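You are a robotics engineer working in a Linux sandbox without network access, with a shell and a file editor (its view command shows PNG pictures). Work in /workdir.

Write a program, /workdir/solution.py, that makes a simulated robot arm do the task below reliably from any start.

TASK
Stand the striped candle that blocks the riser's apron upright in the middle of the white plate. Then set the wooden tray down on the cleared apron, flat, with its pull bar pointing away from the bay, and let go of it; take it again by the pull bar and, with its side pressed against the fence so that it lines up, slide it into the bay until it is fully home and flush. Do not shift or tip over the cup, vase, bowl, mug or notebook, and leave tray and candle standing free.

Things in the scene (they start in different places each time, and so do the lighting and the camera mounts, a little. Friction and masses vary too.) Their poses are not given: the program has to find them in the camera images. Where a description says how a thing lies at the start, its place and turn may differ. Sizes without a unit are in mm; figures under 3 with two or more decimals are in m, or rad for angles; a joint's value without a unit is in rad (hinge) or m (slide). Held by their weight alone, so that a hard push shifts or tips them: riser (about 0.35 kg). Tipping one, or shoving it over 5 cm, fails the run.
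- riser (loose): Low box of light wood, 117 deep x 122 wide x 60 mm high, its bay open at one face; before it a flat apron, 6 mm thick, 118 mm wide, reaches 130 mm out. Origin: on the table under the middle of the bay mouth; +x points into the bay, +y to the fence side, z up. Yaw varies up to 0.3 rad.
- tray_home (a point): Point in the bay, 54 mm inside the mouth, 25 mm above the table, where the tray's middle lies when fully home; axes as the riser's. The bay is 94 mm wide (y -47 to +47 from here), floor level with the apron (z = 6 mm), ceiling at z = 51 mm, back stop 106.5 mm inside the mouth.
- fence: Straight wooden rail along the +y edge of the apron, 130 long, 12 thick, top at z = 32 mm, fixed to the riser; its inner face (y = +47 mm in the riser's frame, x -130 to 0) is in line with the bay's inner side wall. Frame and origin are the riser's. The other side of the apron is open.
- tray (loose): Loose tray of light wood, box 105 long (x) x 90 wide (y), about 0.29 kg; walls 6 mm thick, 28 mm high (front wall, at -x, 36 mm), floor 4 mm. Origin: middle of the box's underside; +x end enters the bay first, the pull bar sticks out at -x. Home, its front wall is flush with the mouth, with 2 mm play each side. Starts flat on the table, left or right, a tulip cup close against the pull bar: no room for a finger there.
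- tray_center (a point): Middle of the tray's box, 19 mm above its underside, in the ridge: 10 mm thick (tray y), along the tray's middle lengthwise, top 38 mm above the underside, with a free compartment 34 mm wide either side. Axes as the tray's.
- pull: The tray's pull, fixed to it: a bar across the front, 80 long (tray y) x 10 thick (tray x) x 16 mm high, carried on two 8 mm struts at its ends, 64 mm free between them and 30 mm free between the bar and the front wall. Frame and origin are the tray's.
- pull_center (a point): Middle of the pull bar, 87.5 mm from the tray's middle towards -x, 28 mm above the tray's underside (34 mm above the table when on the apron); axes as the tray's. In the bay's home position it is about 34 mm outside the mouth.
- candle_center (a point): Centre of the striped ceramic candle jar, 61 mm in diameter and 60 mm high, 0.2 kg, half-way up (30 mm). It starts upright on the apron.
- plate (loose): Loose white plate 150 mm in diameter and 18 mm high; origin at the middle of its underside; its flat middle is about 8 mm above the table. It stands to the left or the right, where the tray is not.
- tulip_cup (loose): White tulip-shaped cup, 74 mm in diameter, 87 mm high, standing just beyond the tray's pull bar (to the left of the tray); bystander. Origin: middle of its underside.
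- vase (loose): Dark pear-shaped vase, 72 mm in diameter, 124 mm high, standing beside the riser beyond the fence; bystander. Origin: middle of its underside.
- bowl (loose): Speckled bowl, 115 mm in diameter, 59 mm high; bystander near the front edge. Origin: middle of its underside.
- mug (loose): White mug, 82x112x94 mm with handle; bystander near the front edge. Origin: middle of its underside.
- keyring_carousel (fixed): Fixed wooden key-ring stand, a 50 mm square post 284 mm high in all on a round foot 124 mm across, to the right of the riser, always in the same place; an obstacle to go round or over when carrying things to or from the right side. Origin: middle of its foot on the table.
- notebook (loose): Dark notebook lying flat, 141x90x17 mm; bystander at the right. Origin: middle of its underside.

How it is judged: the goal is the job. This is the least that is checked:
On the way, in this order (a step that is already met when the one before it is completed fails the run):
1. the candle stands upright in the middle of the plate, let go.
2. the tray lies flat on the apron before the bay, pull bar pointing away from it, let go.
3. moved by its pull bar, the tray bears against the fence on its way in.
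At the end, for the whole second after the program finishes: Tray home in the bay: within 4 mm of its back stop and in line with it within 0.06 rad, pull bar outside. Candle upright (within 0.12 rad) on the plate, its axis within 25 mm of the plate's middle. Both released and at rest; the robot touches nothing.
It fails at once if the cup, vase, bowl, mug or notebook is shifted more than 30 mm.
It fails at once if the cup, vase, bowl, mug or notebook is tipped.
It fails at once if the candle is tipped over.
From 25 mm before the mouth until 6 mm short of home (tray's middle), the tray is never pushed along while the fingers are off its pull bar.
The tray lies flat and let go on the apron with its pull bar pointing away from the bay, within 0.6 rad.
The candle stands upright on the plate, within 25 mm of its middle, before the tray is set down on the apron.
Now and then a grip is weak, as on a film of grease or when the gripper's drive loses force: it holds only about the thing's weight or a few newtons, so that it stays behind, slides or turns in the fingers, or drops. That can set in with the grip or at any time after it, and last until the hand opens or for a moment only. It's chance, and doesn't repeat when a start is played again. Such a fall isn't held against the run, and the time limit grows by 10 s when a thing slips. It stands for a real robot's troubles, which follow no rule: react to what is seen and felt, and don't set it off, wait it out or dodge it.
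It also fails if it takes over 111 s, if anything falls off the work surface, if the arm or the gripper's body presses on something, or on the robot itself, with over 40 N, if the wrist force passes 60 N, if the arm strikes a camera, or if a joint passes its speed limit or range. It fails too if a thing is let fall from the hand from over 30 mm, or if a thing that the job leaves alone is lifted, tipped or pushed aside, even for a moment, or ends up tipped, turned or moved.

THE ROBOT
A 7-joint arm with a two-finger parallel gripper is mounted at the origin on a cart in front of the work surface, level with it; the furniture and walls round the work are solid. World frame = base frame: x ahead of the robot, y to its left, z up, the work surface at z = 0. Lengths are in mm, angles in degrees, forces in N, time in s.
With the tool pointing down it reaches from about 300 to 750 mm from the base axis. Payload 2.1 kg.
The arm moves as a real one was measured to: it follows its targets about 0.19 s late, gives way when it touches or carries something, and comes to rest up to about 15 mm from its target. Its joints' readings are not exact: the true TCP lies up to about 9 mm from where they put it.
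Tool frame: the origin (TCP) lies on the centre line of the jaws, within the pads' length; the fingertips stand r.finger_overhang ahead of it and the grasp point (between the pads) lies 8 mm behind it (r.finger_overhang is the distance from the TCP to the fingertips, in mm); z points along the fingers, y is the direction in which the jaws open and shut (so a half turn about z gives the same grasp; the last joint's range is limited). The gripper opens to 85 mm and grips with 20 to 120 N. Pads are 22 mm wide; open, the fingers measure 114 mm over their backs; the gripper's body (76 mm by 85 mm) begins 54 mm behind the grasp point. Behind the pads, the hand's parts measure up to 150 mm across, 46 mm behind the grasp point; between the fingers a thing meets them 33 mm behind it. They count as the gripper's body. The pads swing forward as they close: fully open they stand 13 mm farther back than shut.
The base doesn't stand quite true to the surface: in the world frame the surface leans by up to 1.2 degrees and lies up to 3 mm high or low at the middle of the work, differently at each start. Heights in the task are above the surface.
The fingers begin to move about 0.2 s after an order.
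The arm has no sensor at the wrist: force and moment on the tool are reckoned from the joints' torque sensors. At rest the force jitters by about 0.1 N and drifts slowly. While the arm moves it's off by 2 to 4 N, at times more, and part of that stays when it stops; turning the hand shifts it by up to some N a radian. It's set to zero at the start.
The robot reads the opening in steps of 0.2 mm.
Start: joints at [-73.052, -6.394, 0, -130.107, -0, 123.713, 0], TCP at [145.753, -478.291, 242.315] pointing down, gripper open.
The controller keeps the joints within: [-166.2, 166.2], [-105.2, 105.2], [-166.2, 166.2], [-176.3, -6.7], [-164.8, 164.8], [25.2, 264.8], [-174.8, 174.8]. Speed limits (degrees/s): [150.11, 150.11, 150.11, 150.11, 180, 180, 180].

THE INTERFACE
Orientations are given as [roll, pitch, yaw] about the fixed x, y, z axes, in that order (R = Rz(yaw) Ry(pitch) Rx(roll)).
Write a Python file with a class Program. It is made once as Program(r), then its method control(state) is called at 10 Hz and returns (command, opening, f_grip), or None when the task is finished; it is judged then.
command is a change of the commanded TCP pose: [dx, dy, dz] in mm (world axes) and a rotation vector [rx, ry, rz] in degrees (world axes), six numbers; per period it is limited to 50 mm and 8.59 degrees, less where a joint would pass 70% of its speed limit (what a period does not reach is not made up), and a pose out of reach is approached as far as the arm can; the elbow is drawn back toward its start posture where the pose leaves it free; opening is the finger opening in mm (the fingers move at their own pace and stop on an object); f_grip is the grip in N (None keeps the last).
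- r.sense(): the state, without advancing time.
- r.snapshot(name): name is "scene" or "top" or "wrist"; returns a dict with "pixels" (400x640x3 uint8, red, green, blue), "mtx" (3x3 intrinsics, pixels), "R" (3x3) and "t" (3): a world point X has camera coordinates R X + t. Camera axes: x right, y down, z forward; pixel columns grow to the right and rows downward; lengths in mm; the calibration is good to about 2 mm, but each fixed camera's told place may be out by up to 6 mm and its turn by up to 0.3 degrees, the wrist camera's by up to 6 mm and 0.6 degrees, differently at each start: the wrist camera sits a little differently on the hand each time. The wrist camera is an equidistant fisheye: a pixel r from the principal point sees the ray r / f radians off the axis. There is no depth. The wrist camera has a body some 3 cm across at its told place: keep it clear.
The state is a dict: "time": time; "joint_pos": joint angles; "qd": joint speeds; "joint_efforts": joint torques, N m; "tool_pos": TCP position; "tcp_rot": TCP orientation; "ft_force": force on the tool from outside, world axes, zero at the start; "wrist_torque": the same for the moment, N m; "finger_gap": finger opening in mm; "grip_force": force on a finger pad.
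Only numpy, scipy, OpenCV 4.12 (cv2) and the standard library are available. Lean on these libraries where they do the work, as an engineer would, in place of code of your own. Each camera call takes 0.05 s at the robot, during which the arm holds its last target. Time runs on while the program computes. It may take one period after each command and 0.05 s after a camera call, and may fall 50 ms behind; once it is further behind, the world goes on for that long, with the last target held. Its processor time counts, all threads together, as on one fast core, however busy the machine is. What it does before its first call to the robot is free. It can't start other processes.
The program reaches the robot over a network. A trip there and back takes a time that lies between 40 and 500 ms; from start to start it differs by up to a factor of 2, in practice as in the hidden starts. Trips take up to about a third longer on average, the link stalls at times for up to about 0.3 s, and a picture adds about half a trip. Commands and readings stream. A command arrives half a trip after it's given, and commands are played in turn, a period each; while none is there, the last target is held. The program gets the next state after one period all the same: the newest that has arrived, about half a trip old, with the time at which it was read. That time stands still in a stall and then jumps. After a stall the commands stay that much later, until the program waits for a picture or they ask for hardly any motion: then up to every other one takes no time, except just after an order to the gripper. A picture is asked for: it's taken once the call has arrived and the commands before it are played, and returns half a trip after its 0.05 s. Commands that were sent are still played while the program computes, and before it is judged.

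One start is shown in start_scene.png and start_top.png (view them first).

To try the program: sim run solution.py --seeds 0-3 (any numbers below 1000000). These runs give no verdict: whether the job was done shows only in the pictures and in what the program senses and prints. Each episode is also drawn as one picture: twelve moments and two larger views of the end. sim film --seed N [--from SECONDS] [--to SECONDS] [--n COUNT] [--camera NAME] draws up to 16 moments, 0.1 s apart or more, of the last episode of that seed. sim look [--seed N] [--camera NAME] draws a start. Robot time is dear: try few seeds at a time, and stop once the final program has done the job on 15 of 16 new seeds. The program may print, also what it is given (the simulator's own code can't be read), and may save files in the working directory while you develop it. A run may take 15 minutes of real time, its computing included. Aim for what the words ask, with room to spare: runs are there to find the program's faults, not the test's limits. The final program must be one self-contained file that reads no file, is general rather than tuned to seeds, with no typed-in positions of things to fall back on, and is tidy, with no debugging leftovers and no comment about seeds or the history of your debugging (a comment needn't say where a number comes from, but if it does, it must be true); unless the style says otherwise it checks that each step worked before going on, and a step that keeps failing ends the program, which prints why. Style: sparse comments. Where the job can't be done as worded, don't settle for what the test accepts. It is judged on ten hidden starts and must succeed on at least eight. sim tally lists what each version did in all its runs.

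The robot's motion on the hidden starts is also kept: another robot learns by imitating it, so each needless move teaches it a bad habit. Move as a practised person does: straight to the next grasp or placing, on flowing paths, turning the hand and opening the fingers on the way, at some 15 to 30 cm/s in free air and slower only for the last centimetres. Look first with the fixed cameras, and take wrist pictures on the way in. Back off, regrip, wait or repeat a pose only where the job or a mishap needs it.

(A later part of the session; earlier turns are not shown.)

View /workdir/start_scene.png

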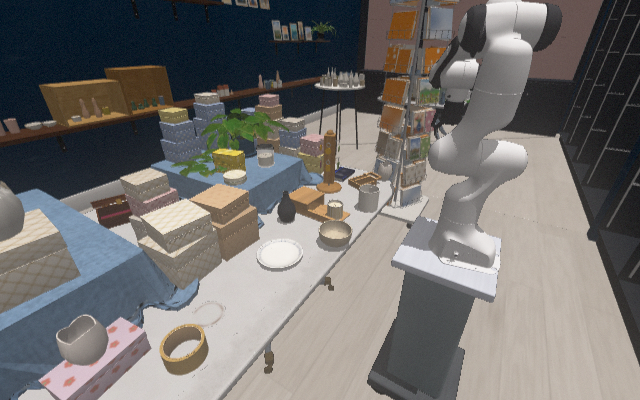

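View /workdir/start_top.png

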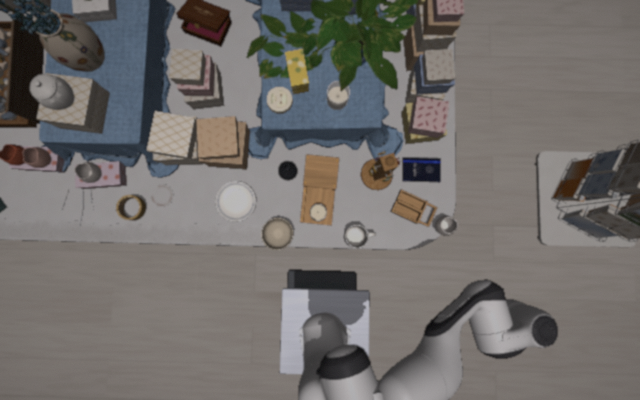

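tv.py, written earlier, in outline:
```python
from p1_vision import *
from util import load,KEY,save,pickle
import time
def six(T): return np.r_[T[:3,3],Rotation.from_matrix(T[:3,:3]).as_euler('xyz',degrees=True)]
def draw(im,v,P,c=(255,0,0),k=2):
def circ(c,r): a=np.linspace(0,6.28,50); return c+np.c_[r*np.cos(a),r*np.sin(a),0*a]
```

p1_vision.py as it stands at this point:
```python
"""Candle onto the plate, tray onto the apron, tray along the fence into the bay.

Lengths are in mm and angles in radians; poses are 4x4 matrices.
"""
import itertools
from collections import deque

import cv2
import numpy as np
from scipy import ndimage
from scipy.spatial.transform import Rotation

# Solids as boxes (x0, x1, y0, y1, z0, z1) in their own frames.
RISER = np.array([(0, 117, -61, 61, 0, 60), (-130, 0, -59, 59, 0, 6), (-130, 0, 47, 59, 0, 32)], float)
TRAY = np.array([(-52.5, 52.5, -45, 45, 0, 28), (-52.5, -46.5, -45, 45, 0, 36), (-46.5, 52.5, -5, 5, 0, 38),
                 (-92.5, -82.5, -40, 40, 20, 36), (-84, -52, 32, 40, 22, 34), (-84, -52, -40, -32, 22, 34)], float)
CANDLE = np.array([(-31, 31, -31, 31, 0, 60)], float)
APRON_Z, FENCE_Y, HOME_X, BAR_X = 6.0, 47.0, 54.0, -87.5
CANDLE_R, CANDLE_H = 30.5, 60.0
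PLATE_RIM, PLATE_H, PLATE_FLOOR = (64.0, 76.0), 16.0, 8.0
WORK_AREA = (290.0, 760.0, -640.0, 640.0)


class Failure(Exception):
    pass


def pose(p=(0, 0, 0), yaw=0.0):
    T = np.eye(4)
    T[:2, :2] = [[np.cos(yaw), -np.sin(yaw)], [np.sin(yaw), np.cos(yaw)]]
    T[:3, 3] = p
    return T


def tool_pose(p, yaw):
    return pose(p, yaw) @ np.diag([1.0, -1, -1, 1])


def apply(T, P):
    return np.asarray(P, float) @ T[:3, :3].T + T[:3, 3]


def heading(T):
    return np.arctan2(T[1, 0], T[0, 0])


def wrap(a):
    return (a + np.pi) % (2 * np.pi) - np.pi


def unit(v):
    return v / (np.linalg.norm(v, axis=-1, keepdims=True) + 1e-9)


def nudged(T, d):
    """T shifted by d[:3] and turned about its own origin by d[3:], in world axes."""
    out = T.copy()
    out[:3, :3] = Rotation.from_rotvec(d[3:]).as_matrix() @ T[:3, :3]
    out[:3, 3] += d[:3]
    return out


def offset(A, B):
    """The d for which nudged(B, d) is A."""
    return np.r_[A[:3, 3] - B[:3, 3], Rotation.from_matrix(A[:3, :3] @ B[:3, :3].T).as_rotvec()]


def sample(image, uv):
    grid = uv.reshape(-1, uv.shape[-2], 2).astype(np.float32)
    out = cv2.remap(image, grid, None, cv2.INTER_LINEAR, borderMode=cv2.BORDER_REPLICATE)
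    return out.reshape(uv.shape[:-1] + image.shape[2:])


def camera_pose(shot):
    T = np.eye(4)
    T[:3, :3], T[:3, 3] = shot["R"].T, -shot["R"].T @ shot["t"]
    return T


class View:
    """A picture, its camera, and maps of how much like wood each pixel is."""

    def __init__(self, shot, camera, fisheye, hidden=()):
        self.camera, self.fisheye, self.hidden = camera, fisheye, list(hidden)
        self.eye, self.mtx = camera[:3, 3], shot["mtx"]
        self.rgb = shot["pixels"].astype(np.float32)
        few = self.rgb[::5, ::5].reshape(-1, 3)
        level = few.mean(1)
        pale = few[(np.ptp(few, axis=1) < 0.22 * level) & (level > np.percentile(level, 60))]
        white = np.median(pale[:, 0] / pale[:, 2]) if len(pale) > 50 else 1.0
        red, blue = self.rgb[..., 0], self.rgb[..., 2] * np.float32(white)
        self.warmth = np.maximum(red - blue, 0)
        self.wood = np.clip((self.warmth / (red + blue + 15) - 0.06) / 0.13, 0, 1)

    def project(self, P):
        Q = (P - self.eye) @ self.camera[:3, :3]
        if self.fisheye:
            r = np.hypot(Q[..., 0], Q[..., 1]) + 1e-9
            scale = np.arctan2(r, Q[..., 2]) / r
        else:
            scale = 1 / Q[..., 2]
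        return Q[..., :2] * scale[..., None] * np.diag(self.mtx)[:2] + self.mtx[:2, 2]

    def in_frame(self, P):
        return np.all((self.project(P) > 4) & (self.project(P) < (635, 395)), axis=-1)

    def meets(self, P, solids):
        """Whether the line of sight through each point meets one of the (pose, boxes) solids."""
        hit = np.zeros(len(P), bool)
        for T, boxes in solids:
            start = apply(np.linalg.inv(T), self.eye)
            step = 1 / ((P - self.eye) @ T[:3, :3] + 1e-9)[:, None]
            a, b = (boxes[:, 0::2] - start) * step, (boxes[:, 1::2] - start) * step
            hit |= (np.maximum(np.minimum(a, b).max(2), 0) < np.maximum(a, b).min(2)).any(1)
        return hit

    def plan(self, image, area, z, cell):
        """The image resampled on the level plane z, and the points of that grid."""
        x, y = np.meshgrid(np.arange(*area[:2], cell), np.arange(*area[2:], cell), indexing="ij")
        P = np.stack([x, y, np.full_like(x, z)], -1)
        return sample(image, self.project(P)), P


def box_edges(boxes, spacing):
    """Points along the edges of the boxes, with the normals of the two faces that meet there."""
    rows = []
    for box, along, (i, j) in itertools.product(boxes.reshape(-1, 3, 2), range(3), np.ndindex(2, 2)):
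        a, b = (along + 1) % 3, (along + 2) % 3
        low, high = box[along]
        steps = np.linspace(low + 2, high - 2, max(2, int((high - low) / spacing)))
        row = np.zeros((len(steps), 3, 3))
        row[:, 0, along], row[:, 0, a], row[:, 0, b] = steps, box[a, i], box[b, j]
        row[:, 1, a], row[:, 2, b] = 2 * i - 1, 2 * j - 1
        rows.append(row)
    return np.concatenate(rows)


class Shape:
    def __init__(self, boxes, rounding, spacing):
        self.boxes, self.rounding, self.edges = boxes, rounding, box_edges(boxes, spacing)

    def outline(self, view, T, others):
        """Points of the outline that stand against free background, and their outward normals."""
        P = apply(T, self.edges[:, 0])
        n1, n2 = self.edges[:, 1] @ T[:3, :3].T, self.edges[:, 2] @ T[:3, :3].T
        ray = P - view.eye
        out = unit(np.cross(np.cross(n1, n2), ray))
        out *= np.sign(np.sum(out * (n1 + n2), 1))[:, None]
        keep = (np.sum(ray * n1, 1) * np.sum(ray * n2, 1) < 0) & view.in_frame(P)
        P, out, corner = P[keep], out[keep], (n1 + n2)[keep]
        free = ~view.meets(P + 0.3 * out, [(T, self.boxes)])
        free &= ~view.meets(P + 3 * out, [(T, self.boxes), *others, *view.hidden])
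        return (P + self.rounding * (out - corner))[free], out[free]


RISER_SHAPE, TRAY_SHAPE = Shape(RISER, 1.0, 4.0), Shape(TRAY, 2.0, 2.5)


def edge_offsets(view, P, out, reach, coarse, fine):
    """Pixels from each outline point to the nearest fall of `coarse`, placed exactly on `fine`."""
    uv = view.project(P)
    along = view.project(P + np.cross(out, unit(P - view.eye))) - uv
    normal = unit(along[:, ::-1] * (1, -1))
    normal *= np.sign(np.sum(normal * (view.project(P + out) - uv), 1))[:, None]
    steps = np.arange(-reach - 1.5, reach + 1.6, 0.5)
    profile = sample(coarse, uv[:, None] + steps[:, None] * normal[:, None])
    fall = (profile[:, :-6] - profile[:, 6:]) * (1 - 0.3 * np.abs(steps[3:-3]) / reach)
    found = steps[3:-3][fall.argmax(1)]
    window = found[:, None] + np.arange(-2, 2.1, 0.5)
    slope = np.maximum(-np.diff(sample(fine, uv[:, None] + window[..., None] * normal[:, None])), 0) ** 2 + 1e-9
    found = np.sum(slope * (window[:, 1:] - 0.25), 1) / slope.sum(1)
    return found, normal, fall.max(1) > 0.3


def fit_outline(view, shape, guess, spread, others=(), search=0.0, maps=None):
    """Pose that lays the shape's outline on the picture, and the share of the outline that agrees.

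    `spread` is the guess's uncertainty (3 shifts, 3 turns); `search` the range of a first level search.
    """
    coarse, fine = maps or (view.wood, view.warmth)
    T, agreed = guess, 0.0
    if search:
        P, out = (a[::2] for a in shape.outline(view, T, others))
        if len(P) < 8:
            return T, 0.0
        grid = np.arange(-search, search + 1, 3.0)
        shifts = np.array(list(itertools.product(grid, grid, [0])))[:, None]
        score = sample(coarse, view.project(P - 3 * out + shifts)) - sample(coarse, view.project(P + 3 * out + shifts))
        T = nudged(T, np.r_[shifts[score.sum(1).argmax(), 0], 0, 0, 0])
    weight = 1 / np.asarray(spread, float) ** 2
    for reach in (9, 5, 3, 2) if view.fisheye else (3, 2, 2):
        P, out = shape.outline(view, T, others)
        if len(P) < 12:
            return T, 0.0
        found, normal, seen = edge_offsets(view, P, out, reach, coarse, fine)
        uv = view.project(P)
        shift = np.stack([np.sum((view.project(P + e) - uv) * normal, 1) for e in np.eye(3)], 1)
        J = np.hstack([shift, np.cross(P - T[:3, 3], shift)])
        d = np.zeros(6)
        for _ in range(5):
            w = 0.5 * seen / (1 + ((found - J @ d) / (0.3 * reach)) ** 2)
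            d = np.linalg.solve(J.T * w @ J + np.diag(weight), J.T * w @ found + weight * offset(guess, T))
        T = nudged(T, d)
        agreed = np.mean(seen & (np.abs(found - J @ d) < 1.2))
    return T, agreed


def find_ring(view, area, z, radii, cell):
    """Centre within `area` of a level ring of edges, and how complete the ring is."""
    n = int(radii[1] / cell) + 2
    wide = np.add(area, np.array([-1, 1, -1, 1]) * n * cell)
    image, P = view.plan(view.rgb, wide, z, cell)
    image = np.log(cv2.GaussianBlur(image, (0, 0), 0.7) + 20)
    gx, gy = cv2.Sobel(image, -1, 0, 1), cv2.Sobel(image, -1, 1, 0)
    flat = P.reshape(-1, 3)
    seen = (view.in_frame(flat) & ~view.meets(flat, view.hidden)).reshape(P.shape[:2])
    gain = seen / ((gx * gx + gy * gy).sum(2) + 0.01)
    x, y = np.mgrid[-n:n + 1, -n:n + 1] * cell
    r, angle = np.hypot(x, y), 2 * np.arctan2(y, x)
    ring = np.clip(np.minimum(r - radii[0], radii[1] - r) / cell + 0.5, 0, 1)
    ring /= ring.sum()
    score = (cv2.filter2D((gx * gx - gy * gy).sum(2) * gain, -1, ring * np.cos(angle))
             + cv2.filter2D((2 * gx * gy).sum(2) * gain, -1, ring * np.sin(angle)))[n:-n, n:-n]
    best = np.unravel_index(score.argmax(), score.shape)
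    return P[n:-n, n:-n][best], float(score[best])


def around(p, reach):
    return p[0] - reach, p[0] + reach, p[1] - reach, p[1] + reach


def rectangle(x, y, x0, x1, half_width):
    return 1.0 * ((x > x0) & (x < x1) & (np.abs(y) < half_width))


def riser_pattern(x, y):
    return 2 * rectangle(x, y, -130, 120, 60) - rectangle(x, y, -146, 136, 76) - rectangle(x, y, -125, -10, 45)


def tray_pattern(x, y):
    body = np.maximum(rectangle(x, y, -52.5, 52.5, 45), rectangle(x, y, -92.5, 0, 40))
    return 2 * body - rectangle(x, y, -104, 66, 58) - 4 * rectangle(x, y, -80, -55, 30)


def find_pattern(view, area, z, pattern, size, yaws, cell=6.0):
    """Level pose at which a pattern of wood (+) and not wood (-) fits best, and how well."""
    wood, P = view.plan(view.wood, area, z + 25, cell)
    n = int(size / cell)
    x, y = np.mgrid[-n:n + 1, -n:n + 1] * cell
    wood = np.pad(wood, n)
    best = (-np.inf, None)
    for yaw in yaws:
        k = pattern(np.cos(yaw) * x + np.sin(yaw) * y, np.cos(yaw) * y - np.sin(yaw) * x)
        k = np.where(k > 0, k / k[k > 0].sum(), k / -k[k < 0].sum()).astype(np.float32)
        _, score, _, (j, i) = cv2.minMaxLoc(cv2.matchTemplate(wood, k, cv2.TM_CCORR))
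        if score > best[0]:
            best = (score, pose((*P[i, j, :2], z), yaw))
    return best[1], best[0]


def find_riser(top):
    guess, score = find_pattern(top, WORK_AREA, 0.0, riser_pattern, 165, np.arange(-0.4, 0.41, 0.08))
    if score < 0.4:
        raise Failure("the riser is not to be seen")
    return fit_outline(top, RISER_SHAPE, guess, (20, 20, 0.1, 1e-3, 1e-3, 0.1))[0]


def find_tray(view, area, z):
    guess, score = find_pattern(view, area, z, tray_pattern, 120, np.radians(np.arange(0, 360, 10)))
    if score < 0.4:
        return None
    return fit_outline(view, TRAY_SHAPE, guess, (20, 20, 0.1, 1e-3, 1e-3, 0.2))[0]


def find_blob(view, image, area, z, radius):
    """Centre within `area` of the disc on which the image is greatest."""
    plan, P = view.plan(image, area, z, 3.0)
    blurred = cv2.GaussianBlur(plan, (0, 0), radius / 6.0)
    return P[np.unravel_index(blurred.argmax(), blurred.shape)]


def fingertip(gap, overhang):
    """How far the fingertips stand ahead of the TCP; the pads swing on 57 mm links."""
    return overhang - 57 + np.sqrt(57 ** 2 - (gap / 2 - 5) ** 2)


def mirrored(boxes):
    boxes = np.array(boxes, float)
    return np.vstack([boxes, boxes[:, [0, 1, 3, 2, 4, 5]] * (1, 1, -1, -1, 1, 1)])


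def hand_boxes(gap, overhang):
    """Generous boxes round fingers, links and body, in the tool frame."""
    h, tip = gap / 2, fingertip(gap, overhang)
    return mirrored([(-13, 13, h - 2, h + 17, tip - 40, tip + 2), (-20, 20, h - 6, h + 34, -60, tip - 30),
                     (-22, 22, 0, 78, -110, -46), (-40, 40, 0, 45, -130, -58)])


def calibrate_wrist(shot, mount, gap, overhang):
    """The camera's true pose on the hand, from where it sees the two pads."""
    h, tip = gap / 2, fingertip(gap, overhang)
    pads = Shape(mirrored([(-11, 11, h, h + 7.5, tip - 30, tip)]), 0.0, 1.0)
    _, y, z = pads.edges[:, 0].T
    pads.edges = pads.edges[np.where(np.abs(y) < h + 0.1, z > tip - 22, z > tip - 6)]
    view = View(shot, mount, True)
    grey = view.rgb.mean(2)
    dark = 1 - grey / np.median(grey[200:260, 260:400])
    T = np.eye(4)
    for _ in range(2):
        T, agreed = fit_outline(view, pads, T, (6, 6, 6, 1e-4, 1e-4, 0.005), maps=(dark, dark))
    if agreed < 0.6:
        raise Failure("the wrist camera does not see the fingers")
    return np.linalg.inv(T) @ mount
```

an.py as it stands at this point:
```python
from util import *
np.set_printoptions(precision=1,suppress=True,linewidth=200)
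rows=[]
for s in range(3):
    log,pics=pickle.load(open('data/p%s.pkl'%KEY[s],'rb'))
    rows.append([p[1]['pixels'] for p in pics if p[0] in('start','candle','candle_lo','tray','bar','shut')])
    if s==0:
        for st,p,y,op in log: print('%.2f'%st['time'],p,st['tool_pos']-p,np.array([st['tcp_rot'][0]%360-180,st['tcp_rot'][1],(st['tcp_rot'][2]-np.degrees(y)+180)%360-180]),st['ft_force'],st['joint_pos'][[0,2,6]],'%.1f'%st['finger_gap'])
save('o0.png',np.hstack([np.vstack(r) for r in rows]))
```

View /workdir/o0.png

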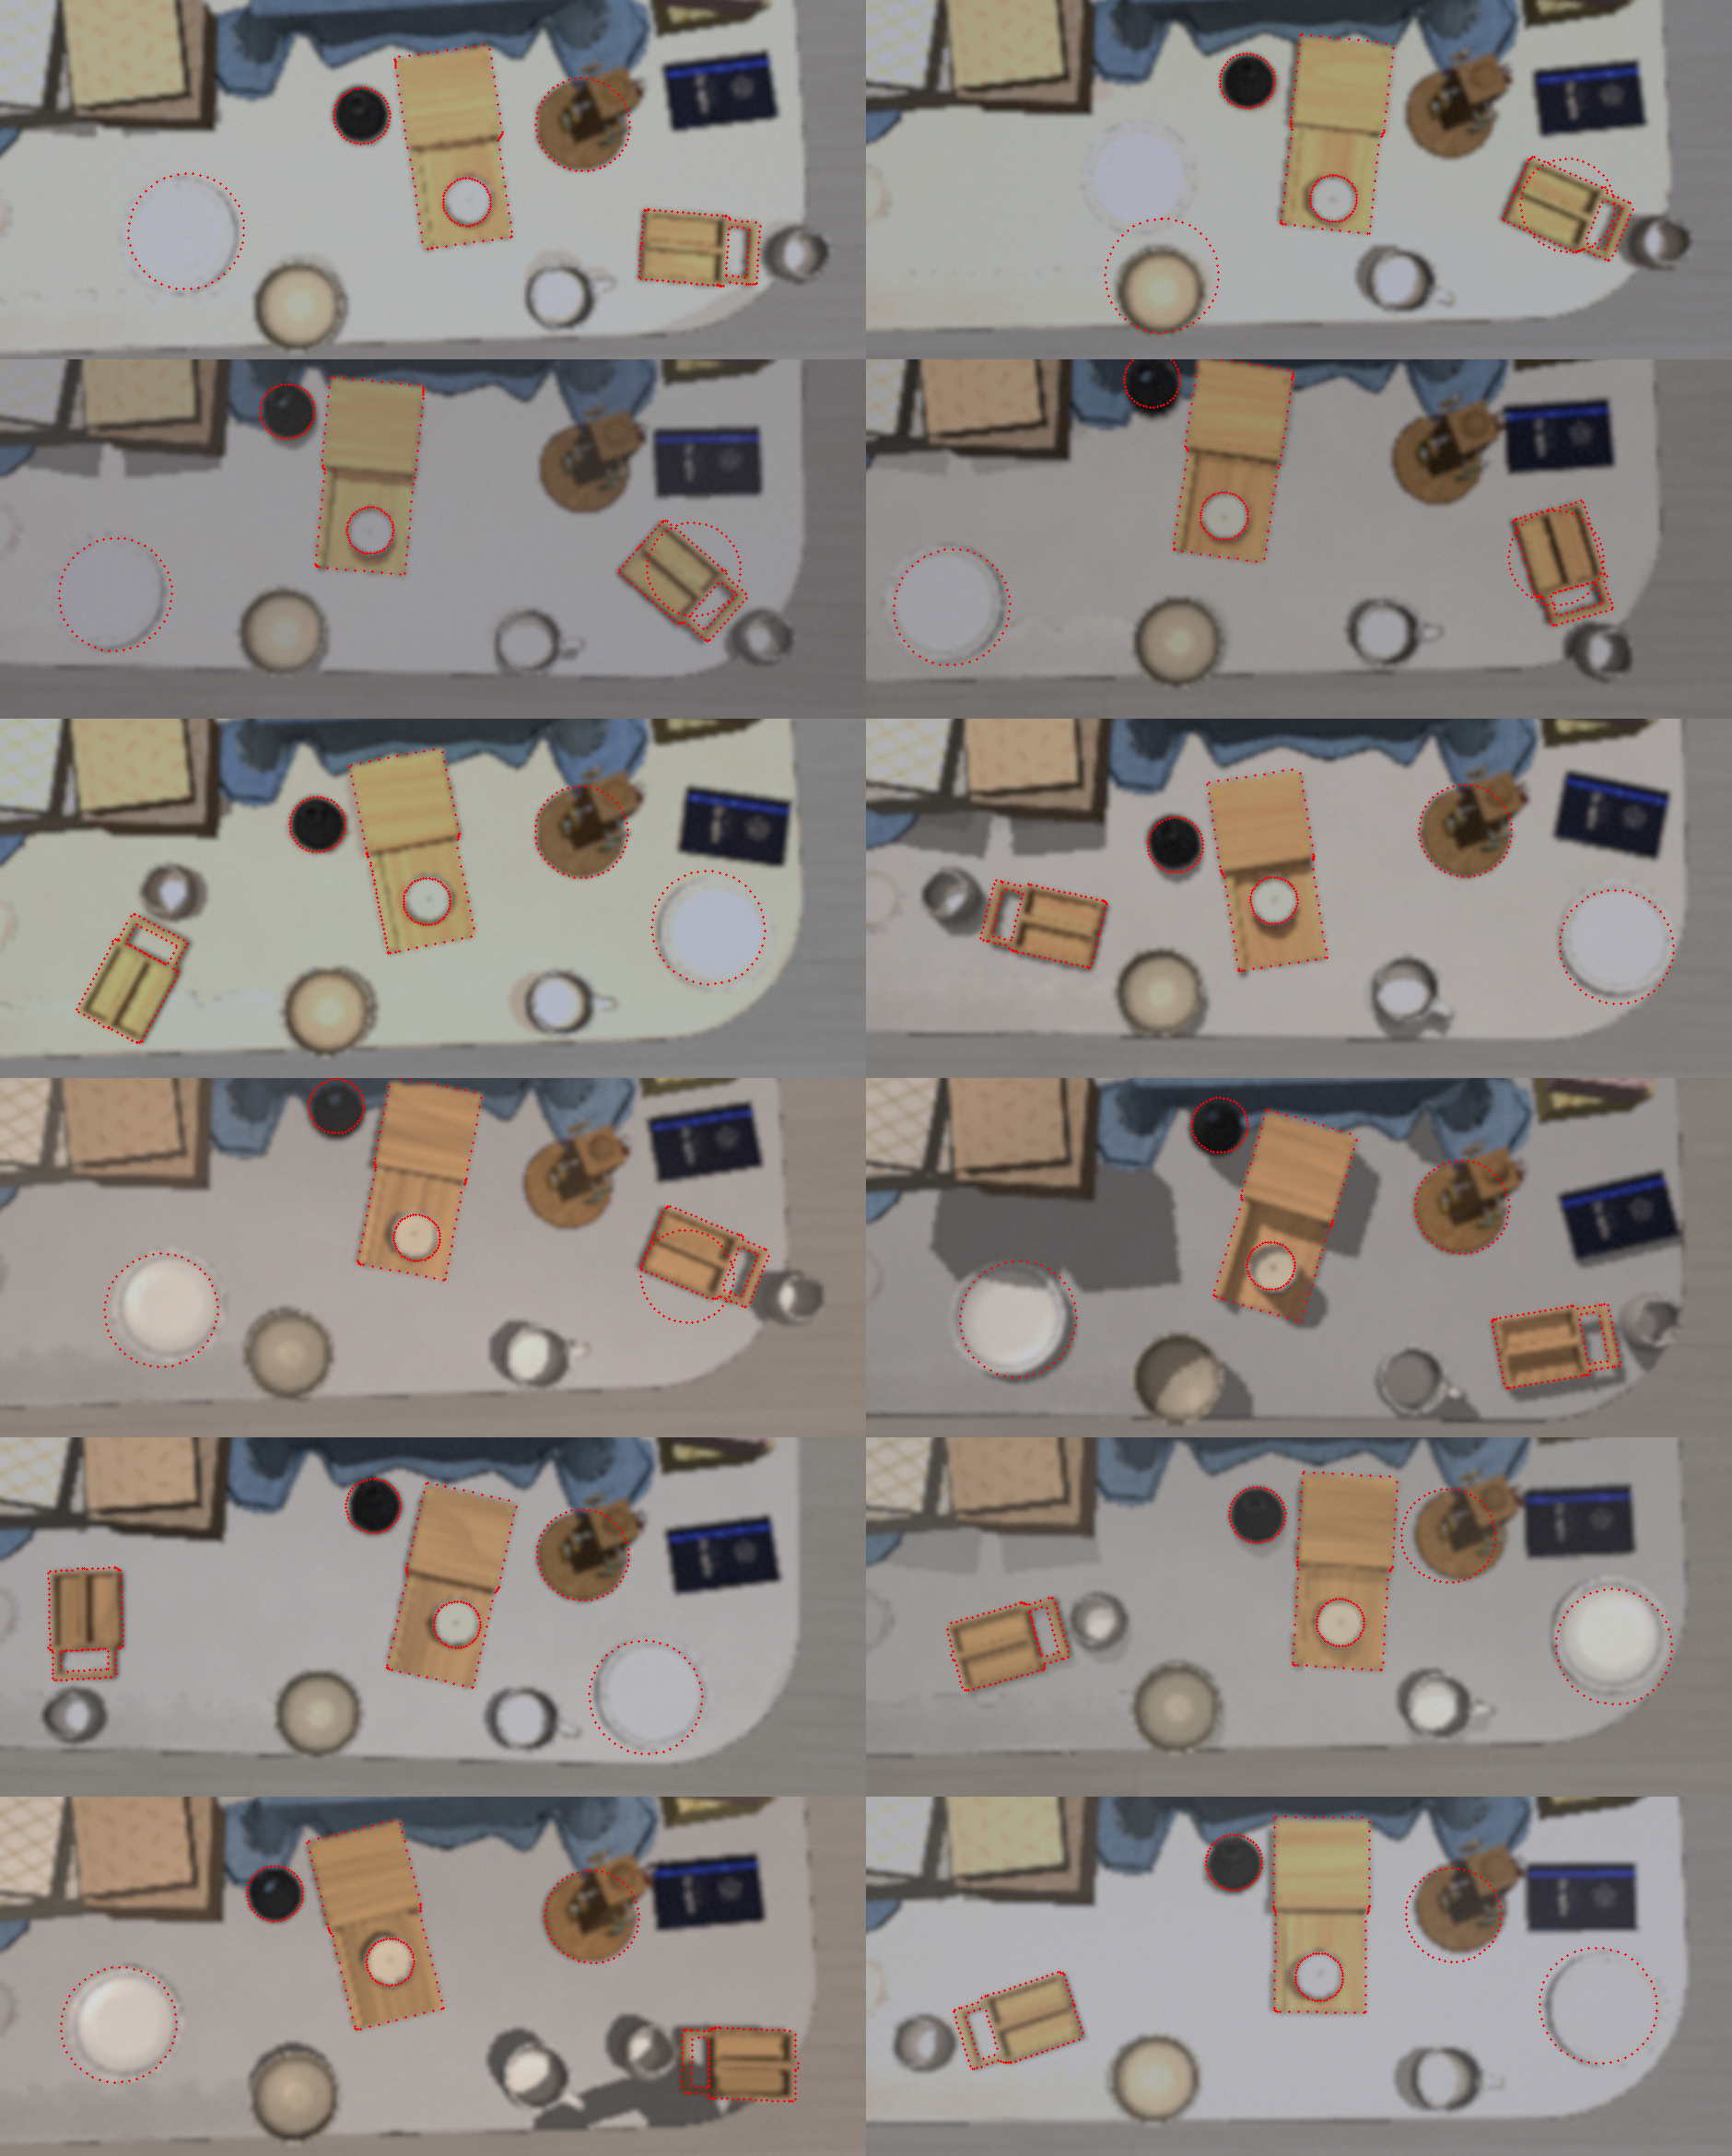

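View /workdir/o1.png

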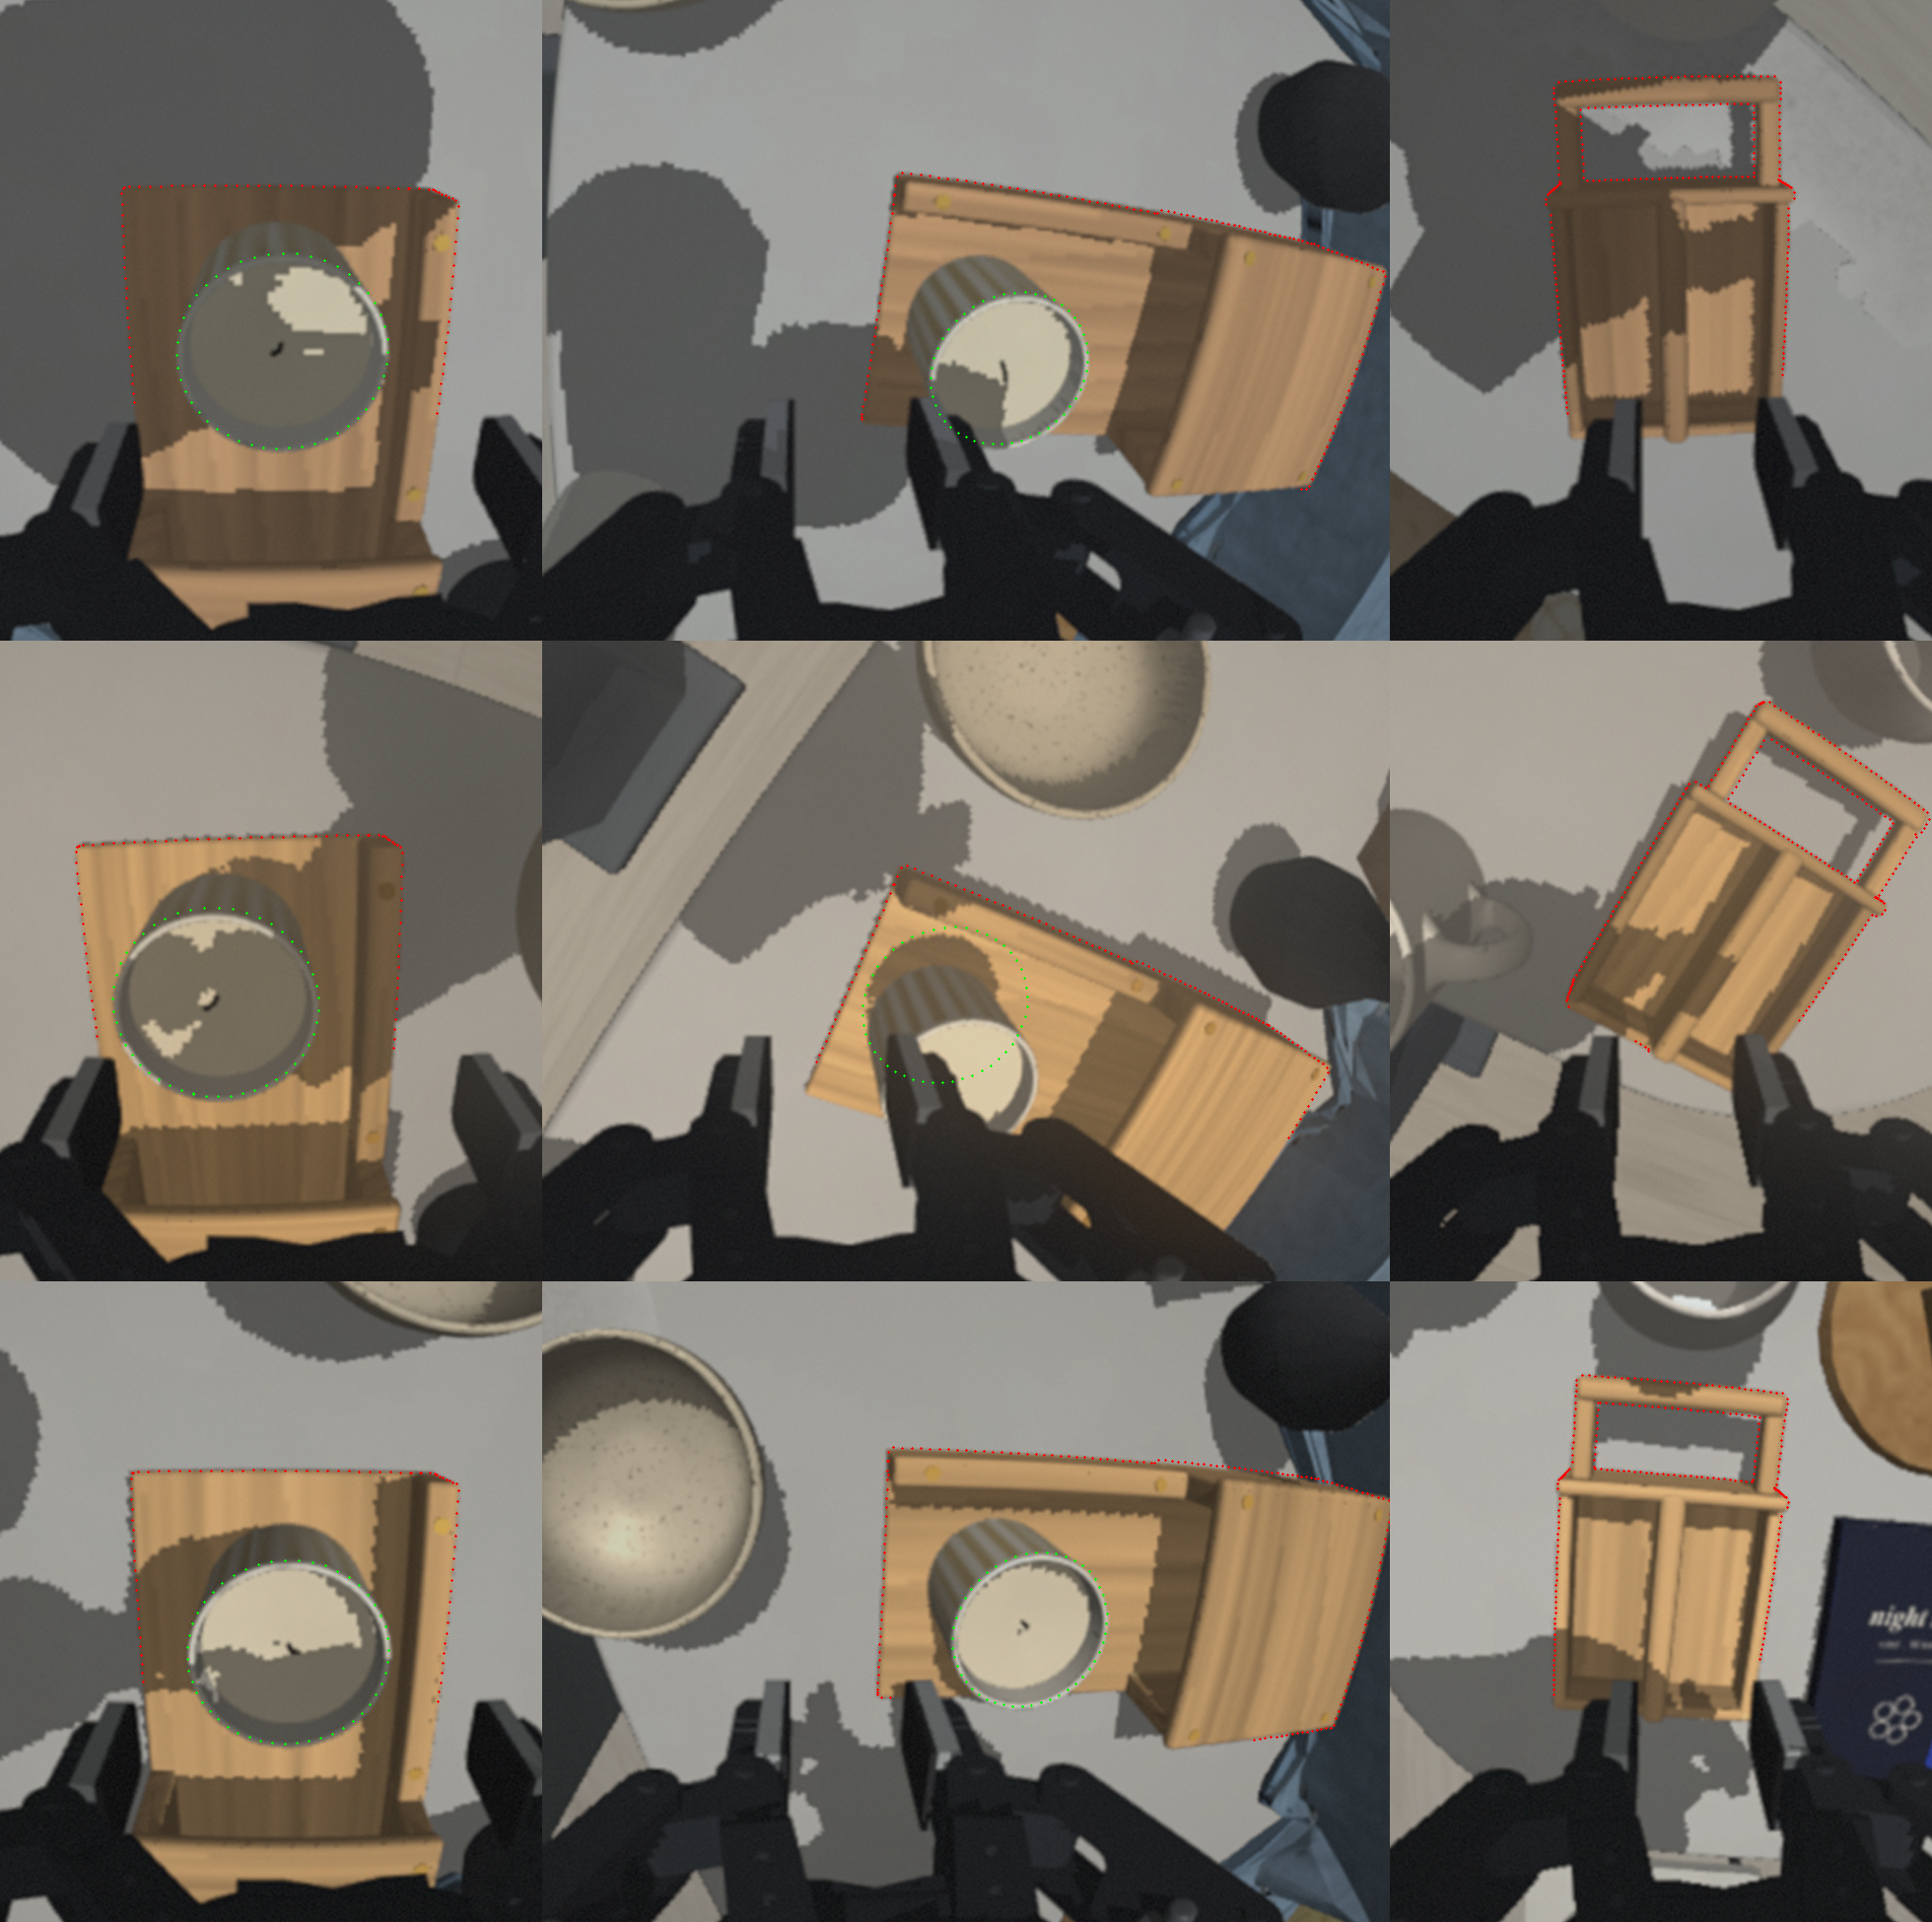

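```bash
cd /workdir; python3 - <<'E'
s=open('p1_vision.py').read()
s=s.replace('''def find_ring(view, area, z, radii, cell):
    """Centre within `area` of a level ring of edges, and how complete the ring is."""''','''def find_ring(view, area, z, radii, cell, plain=False):
    """Centre within `area` of a level ring of edges (`plain`: with nothing inside), and how complete it is."""''')
s=s.replace('''    gain = seen / ((gx * gx + gy * gy).sum(2) + 0.01)''','''    energy = (gx * gx + gy * gy).sum(2)
    gain = seen / (energy + 0.01)''')
s=s.replace('''ring * np.sin(angle)))[n:-n, n:-n]
''','''ring * np.sin(angle)))
    if plain:
        inside = 1.0 * (r < 0.85 * radii[0])
        score -= 0.5 * cv2.filter2D(energy * gain, -1, inside / inside.sum())
    score = score[n:-n, n:-n]
''')
open('p1_vision.py','w').write(s)
E
cat > tp.py <<'E'
from tv import *
for s in range(16):
    d=load(s)['top']; v=View(d,camera_pose(d),False)
    R=find_riser(v); T=find_tray(v,WORK_AREA,0.)
    side=-np.sign(T[1,3]-R[1,3]); area=(350,560,*sorted((R[1,3]+side*190,side*600)))
    out=[]
    for rim in ((64,76),(60,76),(58,70),(68,77)):
        p,ps=find_ring(v,area,16,rim,3.,True); out+=[p[:2],round(ps,2)]
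    d=load(s)['scene']; w=View(d,camera_pose(d),False); out+=find_ring(w,area,16,(64,76),3.,True)
    print(s,*out,*find_ring(v,(400,700,-400,R[1,3]-100),14,(59,65),3.))
log,pics=pickle.load(open('data/p%s.pkl'%KEY[2],'rb')); P={p[0]:p[1:] for p in pics}
sh=P['candle'][0]; w=View(sh,camera_pose(sh),True); p,_=find_ring(w,around((410,345),30),14,(64,76),1.5)
a=w.plan(w.rgb,around(p,100),14,.3)[0]
sh=pickle.load(open('data/p%s.pkl'%KEY[0],'rb'))[1][0][1]; w=View(sh,camera_pose(sh),True); p,_=find_ring(w,around((452,-282),30),14,(64,76),1.5)
save('o0.png',np.hstack([a[:660,:660],w.plan(w.rgb,around(p,100),14,.3)[0][:660,:660]]).astype('u1'))
E
python3 tp.py
```

View /workdir/o0.png

```text
0 [ 452. -282.] 0.37 [ 449. -285.] 0.42 [ 449. -285.] 0.52 [ 458. -273.] 0.27 [ 431. -273.   16.] 0.1373913288116455 [ 445. -274.   14.] 0.8320595026016235
1 [413.   479.13] 0.5 [413.   479.13] 0.53 [407.   470.13] 0.64 [416.   473.13] 0.44 [419.   461.13  16.  ] 0.5965691804885864 [ 574. -172.   14.] 0.7143614292144775
2 [410.   345.94] 0.55 [413.   345.94] 0.6 [419.   348.94] 0.71 [410.   348.94] 0.51 [416.   354.94  16.  ] 0.5634453892707825 [ 583. -178.   14.] 0.676393449306488
3 [ 416. -303.] 0.29 [ 440. -306.] 0.33 [ 428. -303.] 0.43 [ 416. -303.] 0.26 [ 428. -276.   16.] 0.16566860675811768 [ 427. -310.   14.] 0.833521842956543
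4 [449.  343.3] 0.45 [446.  343.3] 0.46 [443.  346.3] 0.51 [452.  346.3] 0.43 [455.  346.3  16. ] 0.5640162229537964 [ 568. -175.   14.] 0.7045451402664185
5 [506.   248.92] 0.3 [503.   248.92] 0.31 [500.   242.92] 0.44 [497.   227.92] 0.29 [512.   236.92  16.  ] 0.5041744112968445 [ 574. -178.   14.] 0.6872618198394775
6 [398.   439.52] 0.42 [395.   442.52] 0.43 [398.   445.52] 0.43 [395.   442.52] 0.41 [416.   445.52  16.  ] 0.6167223453521729 [ 577. -181.   14.] 0.7169492244720459
7 [401.   457.22] 0.56 [401.   460.22] 0.59 [404.   463.22] 0.74 [401.   454.22] 0.54 [395.   463.22  16.  ] 0.5507431030273438 [ 580. -178.   14.] 0.6900075674057007
8 [ 446. -348.] 0.51 [ 443. -348.] 0.54 [ 437. -351.] 0.63 [ 434. -342.] 0.46 [ 452. -372.   16.] 0.33325910568237305 [ 436. -352.   14.] 0.7811340093612671
9 [ 440. -381.] 0.62 [ 440. -378.] 0.65 [ 443. -372.] 0.73 [ 434. -378.] 0.6 [ 434. -378.   16.] 0.6500281691551208 [ 445. -376.   14.] 0.8161836862564087
10 [425.  372.9] 0.33 [425.  369.9] 0.36 [428.  369.9] 0.44 [422.  372.9] 0.25 [440.  348.9  16. ] 0.5874954462051392 [ 577. -175.   14.] 0.6968995332717896
11 [419.   395.06] 0.51 [407.   404.06] 0.56 [413.   401.06] 0.64 [422.   410.06] 0.48 [425.   410.06  16.  ] 0.5209455490112305 [ 571. -184.   14.] 0.6551180481910706
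12 [ 392. -261.] 0.55 [ 395. -264.] 0.6 [ 398. -267.] 0.72 [ 392. -261.] 0.5 [ 467. -381.   16.] 0.1665419638156891 [ 400. -271.   14.] 0.797623872756958
13 [ 431. -372.] 0.45 [ 455. -360.] 0.48 [ 446. -363.] 0.54 [ 431. -372.] 0.43 [ 452. -384.   16.] 0.2617138922214508 [ 448. -367.   14.] 0.8213925361633301
14 [449.   445.51] 0.4 [458.   442.51] 0.45 [458.   439.51] 0.57 [446.   445.51] 0.31 [458.   439.51  16.  ] 0.6035193800926208 [ 580. -175.   14.] 0.6806507110595703
15 [ 446. -348.] 0.48 [ 443. -351.] 0.48 [ 440. -354.] 0.52 [ 443. -348.] 0.47 [ 425. -339.   16.] 0.2372799813747406 [ 577. -175.   14.] 0.7054758071899414
```

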